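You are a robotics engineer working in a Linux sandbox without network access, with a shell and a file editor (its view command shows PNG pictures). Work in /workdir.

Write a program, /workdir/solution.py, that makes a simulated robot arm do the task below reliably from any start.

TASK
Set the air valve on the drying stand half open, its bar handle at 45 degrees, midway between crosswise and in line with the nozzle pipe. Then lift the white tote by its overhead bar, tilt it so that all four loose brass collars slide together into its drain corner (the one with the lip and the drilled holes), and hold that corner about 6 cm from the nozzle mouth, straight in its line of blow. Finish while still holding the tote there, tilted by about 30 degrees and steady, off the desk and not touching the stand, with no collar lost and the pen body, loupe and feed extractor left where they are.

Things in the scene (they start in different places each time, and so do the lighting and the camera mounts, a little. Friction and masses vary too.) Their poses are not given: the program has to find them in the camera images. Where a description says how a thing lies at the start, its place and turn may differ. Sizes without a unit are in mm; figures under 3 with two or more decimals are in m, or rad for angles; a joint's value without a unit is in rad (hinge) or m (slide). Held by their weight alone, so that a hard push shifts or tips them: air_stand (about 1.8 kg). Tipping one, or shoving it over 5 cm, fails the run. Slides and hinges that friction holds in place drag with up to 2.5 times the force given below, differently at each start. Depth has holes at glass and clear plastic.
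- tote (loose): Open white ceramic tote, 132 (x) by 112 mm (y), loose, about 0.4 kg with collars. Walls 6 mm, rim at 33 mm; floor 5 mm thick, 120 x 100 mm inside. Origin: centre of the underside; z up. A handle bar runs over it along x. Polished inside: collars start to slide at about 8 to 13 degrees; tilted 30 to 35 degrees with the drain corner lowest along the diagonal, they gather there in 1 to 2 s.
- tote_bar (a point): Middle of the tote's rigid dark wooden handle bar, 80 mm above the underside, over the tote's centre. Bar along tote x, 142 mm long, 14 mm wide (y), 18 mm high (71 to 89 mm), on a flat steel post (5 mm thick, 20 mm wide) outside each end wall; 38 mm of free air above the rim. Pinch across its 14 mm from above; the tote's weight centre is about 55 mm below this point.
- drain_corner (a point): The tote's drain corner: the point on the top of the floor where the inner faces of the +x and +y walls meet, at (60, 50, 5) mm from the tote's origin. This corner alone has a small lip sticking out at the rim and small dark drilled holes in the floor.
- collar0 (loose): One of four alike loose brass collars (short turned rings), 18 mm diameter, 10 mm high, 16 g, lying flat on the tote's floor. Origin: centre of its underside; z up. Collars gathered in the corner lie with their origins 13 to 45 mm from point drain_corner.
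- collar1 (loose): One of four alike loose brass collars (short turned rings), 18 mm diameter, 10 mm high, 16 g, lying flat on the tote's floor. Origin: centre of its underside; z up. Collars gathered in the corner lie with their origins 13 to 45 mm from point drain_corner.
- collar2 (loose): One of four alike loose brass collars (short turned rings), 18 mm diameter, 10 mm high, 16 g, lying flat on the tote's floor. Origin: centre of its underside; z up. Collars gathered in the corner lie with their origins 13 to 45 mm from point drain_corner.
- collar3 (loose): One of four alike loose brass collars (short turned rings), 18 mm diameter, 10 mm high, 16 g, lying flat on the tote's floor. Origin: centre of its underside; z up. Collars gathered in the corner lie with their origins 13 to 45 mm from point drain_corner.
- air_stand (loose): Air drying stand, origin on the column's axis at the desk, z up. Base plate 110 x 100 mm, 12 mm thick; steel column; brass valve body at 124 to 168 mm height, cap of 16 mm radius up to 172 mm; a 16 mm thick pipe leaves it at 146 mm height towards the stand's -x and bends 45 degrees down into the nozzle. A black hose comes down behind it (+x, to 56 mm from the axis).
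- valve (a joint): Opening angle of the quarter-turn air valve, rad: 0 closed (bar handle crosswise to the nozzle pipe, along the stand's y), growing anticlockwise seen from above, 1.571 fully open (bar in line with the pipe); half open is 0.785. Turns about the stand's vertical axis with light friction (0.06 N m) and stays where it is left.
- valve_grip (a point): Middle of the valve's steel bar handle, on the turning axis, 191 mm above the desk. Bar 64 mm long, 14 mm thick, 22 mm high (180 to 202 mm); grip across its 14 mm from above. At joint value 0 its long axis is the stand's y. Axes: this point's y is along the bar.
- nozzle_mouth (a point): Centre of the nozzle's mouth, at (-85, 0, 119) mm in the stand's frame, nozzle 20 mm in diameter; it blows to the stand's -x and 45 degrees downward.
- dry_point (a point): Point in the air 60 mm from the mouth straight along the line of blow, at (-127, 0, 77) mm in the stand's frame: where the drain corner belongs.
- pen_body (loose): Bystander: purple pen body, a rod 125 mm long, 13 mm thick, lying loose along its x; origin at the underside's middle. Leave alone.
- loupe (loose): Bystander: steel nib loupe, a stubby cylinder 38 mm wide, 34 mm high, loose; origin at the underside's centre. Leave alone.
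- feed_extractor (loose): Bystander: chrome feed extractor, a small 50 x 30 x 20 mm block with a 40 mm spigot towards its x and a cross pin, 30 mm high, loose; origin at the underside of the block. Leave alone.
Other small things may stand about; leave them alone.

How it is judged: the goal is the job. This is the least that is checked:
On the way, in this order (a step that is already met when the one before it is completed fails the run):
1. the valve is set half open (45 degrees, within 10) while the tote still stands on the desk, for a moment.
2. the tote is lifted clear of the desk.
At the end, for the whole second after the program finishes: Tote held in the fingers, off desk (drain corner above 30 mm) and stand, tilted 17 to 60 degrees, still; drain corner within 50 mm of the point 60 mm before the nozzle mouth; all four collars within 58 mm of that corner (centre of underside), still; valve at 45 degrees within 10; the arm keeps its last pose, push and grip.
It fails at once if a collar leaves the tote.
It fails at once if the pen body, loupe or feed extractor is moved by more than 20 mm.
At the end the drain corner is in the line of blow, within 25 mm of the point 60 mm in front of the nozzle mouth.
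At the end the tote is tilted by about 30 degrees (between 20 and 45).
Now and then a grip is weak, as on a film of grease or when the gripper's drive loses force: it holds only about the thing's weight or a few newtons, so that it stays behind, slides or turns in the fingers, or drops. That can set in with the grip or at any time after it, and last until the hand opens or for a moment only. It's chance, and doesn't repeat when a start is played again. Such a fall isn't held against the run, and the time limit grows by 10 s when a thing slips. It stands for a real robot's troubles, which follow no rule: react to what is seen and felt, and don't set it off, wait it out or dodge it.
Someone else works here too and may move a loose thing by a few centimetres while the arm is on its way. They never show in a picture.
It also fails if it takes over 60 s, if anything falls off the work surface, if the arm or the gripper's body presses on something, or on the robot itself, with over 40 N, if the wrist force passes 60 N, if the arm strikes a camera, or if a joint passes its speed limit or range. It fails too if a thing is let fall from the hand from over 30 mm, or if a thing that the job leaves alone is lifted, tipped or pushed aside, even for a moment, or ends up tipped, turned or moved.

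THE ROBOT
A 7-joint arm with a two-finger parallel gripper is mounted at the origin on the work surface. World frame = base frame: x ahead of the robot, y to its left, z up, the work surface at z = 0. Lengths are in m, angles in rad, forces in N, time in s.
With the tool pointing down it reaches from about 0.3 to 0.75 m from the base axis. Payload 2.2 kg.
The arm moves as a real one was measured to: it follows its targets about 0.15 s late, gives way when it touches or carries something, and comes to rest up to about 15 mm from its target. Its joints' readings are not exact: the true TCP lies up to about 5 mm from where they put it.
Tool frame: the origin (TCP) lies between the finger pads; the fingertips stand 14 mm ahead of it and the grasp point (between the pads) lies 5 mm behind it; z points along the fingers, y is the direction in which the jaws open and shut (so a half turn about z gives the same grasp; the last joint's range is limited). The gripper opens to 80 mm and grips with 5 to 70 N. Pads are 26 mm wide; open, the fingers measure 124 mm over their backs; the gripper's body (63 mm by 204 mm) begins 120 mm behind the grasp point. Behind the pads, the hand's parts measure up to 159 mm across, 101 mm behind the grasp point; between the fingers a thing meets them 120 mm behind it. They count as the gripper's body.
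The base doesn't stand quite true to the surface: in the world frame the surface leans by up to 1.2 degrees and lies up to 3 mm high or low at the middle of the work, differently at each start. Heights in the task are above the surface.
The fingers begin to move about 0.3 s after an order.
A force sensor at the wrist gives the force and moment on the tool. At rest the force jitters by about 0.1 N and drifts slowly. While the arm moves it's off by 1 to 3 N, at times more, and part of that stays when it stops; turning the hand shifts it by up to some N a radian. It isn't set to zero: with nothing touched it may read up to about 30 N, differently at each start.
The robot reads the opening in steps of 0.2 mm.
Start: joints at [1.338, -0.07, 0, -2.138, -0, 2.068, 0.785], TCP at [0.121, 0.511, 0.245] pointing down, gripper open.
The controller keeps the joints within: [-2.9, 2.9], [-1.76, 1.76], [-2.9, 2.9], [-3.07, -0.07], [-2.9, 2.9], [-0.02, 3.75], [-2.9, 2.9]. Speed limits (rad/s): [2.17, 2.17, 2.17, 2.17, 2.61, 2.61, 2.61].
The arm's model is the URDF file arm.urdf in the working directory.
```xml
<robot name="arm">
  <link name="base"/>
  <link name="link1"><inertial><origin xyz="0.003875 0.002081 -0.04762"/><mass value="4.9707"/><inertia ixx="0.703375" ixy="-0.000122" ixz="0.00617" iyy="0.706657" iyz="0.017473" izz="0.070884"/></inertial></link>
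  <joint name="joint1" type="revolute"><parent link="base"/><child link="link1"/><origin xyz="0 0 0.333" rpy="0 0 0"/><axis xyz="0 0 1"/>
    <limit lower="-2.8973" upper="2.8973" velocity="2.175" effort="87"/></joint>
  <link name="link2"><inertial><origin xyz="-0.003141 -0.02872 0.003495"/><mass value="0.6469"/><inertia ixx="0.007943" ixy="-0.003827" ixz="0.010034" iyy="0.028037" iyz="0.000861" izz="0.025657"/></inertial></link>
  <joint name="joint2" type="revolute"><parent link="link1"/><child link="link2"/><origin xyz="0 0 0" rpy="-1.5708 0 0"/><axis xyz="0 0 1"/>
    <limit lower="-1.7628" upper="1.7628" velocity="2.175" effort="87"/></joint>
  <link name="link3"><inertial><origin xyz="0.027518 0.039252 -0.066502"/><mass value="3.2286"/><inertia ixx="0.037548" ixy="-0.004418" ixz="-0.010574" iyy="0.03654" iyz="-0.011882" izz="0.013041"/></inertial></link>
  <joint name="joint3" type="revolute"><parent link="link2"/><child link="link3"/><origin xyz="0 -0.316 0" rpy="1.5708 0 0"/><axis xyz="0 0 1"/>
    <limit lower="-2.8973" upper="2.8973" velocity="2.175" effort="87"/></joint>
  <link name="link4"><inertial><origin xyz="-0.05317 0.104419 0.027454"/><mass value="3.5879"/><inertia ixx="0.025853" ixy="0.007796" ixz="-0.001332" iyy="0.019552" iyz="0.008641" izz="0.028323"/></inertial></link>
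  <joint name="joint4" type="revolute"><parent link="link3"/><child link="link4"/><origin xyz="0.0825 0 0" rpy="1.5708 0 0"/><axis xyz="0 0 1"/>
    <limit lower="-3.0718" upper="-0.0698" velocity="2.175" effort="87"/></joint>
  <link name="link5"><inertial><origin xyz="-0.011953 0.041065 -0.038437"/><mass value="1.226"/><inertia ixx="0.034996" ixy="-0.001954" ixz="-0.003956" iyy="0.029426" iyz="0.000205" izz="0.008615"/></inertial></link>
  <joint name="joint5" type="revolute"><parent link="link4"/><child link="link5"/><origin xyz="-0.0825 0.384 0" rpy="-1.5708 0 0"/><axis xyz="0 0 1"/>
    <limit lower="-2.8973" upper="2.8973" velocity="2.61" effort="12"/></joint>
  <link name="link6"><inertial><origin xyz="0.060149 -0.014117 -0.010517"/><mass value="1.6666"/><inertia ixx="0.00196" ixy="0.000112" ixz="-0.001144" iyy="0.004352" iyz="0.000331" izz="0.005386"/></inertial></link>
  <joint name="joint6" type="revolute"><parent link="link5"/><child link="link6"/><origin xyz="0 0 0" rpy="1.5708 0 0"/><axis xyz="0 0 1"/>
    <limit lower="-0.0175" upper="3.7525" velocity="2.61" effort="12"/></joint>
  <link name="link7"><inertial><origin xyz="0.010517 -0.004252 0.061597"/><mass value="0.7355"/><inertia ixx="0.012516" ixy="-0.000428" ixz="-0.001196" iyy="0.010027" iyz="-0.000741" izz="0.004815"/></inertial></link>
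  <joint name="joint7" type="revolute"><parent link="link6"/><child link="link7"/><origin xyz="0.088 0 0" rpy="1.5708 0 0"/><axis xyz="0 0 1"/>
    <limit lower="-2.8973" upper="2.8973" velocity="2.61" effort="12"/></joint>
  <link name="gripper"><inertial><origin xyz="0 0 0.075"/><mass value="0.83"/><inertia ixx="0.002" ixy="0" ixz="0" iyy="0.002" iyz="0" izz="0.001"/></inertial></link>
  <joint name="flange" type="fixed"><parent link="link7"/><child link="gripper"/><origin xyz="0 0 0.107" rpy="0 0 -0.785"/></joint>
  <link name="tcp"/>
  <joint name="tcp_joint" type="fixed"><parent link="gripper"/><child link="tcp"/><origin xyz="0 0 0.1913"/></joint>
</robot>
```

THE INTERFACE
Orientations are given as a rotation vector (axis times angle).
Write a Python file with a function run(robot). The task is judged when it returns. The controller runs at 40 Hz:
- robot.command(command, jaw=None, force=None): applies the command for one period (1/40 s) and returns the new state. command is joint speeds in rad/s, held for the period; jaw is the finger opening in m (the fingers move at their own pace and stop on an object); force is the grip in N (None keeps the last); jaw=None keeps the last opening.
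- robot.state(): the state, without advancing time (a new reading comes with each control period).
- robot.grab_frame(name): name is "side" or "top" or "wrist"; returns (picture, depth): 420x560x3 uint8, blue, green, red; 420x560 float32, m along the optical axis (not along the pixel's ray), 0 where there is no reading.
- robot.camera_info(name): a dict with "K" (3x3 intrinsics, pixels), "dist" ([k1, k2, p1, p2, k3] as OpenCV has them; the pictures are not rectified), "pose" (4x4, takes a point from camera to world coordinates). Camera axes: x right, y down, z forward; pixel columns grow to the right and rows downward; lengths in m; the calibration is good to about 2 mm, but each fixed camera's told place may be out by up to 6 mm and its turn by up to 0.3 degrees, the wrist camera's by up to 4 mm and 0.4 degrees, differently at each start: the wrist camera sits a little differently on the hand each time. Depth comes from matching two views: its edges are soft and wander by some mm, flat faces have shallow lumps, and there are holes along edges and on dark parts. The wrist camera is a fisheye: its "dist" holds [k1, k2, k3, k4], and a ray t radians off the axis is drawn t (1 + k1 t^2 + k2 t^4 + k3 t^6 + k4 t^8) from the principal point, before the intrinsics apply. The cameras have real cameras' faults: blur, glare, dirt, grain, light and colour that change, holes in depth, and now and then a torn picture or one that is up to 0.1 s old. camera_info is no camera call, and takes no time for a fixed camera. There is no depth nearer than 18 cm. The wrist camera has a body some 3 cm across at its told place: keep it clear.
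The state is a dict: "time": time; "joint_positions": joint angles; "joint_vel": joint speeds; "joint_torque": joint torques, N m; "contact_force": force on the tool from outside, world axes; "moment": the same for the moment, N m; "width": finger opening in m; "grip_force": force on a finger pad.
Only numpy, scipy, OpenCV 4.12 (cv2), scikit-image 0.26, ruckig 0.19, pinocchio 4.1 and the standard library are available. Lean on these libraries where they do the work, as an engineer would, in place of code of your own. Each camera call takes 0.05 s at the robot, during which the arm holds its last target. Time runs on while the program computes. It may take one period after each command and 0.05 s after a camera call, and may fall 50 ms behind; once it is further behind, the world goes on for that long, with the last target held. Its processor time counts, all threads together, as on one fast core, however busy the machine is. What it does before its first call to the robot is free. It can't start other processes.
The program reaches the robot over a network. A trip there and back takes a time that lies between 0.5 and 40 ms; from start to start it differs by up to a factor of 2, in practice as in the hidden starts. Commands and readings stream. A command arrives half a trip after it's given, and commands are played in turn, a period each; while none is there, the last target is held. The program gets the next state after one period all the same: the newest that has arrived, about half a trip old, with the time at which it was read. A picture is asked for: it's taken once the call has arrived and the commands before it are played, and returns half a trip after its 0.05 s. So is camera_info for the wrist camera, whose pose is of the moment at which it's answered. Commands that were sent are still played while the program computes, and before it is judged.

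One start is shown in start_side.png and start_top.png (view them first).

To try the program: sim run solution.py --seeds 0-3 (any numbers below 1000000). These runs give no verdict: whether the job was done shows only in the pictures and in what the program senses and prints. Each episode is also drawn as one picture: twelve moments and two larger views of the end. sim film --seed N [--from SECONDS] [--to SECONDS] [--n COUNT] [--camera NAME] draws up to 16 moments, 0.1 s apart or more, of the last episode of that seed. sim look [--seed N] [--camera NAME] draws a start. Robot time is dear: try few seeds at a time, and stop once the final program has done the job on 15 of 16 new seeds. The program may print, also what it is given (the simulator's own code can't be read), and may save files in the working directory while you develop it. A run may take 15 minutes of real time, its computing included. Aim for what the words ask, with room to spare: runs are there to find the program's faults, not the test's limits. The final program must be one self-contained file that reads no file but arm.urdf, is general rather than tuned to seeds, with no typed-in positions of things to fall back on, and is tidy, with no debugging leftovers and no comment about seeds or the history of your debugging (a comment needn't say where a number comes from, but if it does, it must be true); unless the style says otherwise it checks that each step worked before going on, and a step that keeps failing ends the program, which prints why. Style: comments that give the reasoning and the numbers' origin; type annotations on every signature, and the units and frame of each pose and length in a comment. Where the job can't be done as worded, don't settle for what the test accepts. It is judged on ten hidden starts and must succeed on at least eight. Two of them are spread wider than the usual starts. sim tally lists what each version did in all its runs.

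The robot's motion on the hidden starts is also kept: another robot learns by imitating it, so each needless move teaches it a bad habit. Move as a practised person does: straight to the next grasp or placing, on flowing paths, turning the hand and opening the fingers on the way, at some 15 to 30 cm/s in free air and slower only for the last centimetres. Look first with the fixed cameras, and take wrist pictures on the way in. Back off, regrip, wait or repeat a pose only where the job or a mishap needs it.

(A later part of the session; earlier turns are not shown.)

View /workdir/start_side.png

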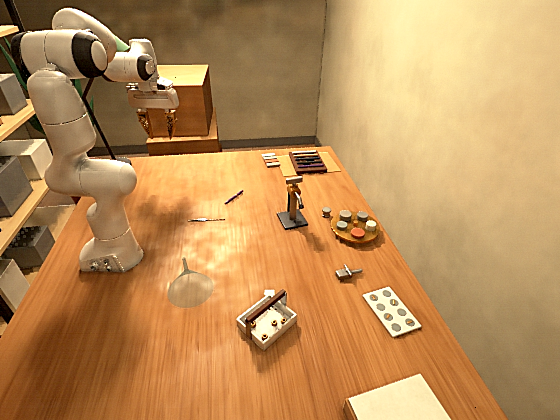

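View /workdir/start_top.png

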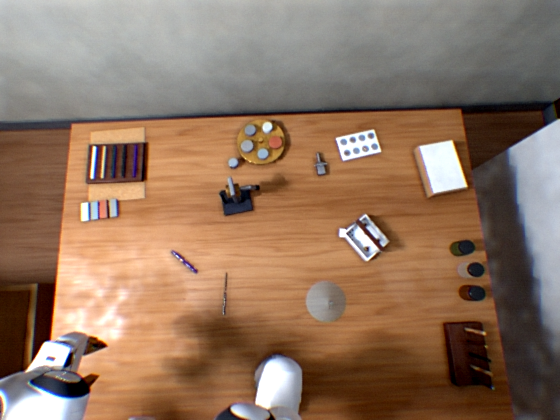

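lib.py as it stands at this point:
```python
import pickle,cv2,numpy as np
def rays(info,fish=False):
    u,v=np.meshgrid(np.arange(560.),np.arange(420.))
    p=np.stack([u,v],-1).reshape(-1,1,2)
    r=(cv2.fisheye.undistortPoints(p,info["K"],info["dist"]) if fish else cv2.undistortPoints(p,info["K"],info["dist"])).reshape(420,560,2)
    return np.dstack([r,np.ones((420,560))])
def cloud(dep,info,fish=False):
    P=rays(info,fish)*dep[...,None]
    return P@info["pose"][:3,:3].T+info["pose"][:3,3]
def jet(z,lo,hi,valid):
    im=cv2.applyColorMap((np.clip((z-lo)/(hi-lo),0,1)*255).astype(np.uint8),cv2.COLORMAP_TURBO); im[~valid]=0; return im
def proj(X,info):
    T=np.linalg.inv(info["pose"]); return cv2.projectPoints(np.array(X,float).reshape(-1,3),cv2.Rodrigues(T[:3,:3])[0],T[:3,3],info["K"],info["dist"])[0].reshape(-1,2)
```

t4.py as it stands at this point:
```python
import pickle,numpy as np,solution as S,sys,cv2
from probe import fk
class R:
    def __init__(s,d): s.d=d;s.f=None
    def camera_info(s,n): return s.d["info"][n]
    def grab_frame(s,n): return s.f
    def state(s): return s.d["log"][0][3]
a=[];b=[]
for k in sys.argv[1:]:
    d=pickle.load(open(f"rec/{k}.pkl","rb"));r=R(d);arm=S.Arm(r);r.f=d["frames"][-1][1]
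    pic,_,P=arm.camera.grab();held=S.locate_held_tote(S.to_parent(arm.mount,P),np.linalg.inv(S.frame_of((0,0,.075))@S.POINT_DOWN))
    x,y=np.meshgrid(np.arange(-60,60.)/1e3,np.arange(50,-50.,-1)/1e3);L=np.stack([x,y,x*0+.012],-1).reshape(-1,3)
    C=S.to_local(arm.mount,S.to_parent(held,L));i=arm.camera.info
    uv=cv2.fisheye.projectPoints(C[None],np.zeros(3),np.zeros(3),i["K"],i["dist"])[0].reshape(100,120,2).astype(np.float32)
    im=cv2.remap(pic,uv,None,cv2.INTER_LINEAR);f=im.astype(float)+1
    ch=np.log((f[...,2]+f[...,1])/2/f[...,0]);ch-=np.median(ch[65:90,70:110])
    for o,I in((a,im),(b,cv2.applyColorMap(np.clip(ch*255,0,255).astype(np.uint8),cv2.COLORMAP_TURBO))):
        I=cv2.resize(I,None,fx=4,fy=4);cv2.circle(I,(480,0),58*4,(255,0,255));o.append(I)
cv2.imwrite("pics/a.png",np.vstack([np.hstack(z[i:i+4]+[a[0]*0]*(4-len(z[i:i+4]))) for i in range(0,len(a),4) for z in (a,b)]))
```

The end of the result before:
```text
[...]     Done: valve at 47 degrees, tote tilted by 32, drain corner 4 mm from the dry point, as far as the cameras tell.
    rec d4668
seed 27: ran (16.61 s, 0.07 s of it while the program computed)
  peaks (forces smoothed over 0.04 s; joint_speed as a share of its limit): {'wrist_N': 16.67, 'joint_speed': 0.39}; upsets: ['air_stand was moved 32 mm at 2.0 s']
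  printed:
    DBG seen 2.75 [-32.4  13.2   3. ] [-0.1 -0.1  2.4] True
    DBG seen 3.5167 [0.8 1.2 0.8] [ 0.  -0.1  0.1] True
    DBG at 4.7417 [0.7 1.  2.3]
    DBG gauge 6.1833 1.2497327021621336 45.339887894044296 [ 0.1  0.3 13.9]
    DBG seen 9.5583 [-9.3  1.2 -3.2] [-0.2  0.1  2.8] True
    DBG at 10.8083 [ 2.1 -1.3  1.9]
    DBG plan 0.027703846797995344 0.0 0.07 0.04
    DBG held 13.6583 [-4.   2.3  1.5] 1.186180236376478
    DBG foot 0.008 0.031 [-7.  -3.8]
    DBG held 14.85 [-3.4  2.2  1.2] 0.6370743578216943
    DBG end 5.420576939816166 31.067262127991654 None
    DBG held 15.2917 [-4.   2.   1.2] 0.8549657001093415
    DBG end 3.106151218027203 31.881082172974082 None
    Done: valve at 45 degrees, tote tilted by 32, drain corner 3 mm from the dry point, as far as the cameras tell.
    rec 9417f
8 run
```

```bash
cd /workdir; python t4.py 78007 eeab3 75e9c 728c6 01c90 0ada3 d4668 9417f; cp pics/$(ls -t pics | grep '_24.png' | head -1) pics/b.png
cat > t10.py <<'E'
exec(open("t5.py").read().split("ims=[]")[0])
for k,t in [("78007",2.0),("728c6",2.1),("01c90",1.8),("9417f",2.0),("27a28",2.3)]:
    d=pickle.load(open(f"rec/{k}.pkl","rb"));j=S.Job(R(d));g=S.to_parent(j.stand,np.array([0,0,.191]))
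    D=lambda t:np.linalg.norm(fk(min(d["log"],key=lambda l:abs(l[3]["time"]-t))[3]["joint_positions"])[:3,3]-g).round(3)
    print(k,D(t-.05),D(t+.05),"look",D(d["frames"][1][2]["time"]))
E
python t10.py
```

View /workdir/pics/a.png

View /workdir/pics/b.png

```text
78007 0.13 0.109 look 0.073
728c6 0.175 0.15 look 0.073
01c90 0.128 0.109 look 0.075
9417f 0.163 0.138 look 0.075
27a28 0.124 0.104 look 0.075
```

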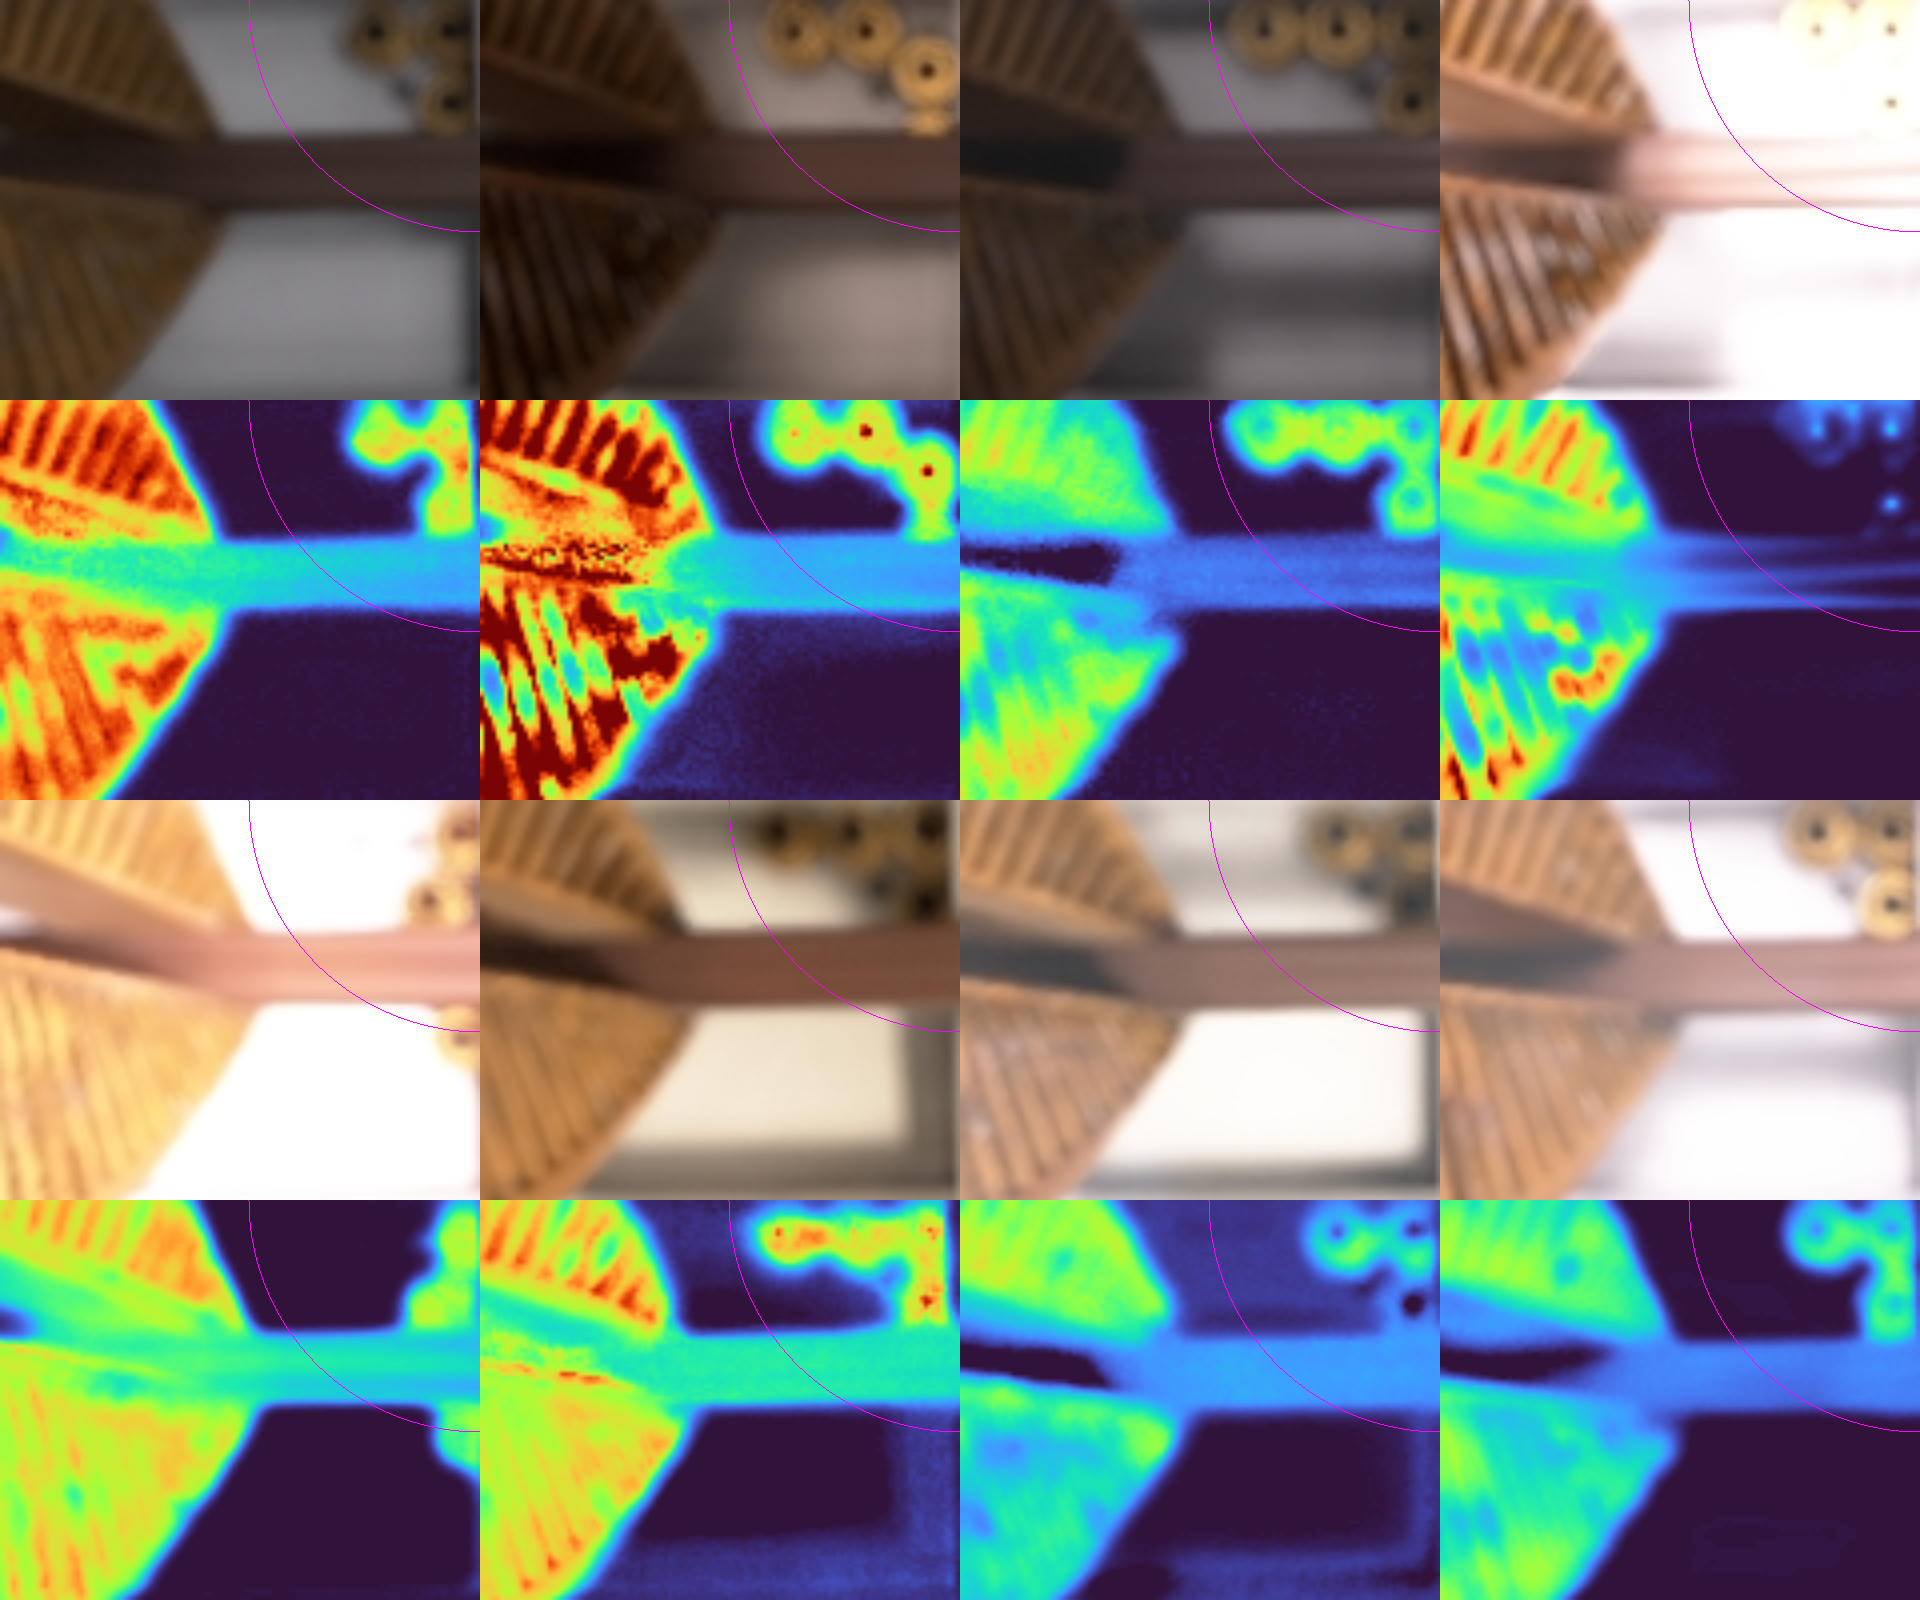

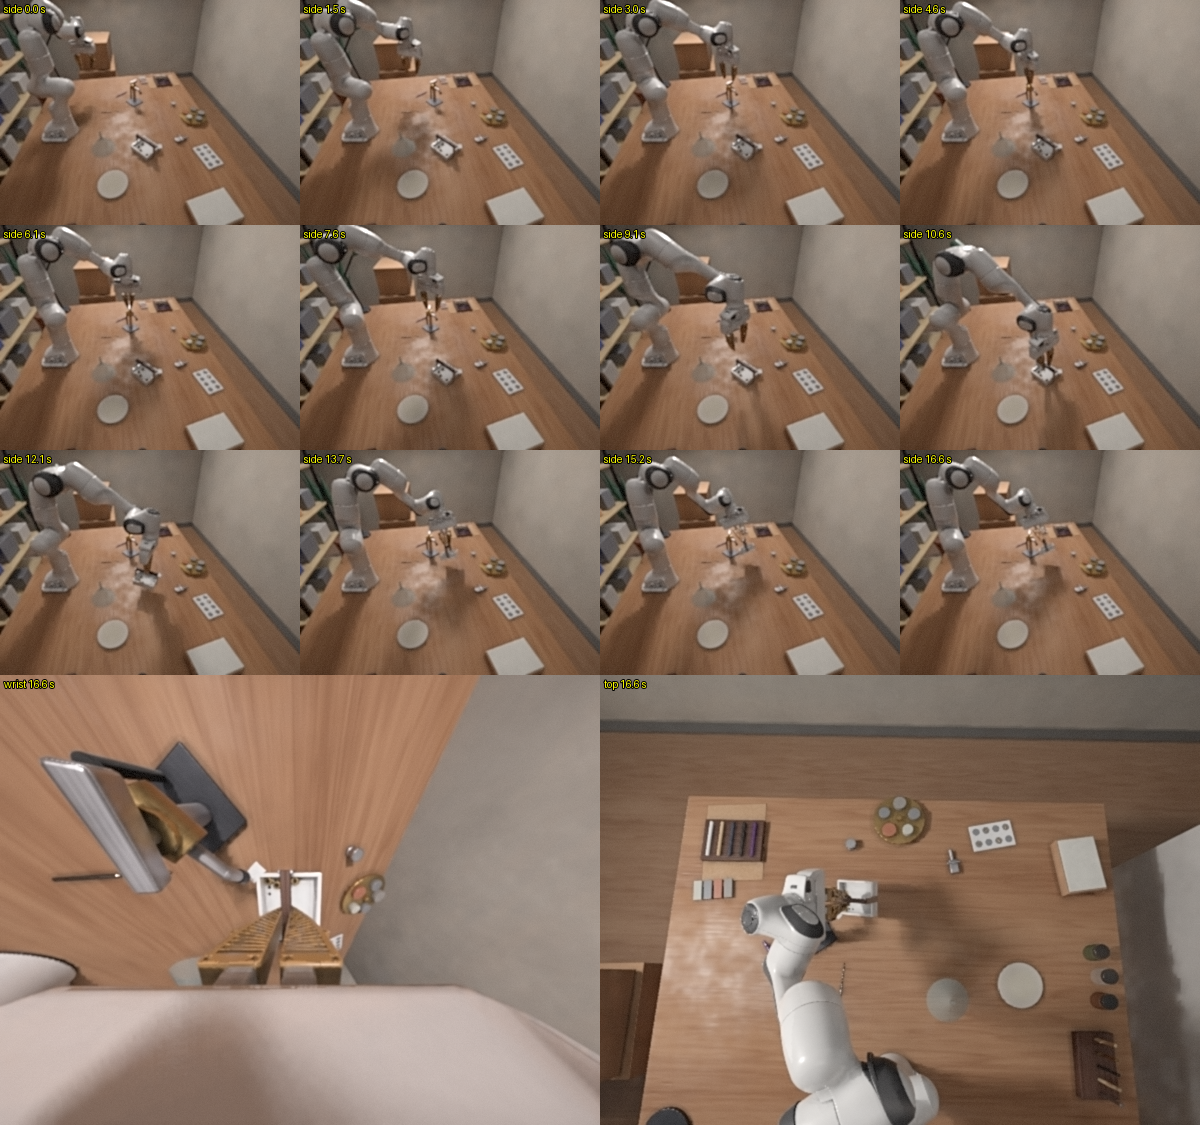

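```bash
cd /workdir; cat > t11.py <<'E'
exec(open("t5.py").read().split("ims=[]")[0])
from lib import jet
G=np.linalg.inv(S.frame_of((0,0,.075))@S.POINT_DOWN);a=[]
for k in sys.argv[1:]:
    d=pickle.load(open(f"rec/{k}.pkl","rb"));r=R(d);arm=S.Arm(r);r.f=d["frames"][-1][1]
    pic,_,P=arm.camera.grab();P=S.to_parent(arm.mount,P);h=S.locate_held_tote(P,G);L=S.to_local(h,P)*1e3
    L=L[(abs(L[:,0])<90)&(abs(L[:,1])<75)&(L[:,2]>-3)&(L[:,2]<45)];im=np.zeros((450,480,3),np.uint8)
    C=jet(L[None,:,2],0,35,np.ones((1,len(L)),bool))[0]
    for p,c in zip(L,C): cv2.circle(im,(int(120+p[0]*4),int(260-p[1]*4)),2,c.tolist(),-1)
    cv2.rectangle(im,(-120,60),(360,460),(255,255,255));cv2.circle(im,(360,60),232,(255,0,255));cv2.putText(im,k,(5,20),0,.6,(255,255,255));a.append(im)
cv2.imwrite("pics/a.png",np.vstack([np.hstack(a[i:i+4]+[a[0]*0]*(4-len(a[i:i+4]))) for i in range(0,len(a),4)]))
E
python t11.py 78007 eeab3 75e9c 728c6 01c90 0ada3 d4668 9417f 39e71 7ca07 27a28 6f846
```

View /workdir/pics/a.png

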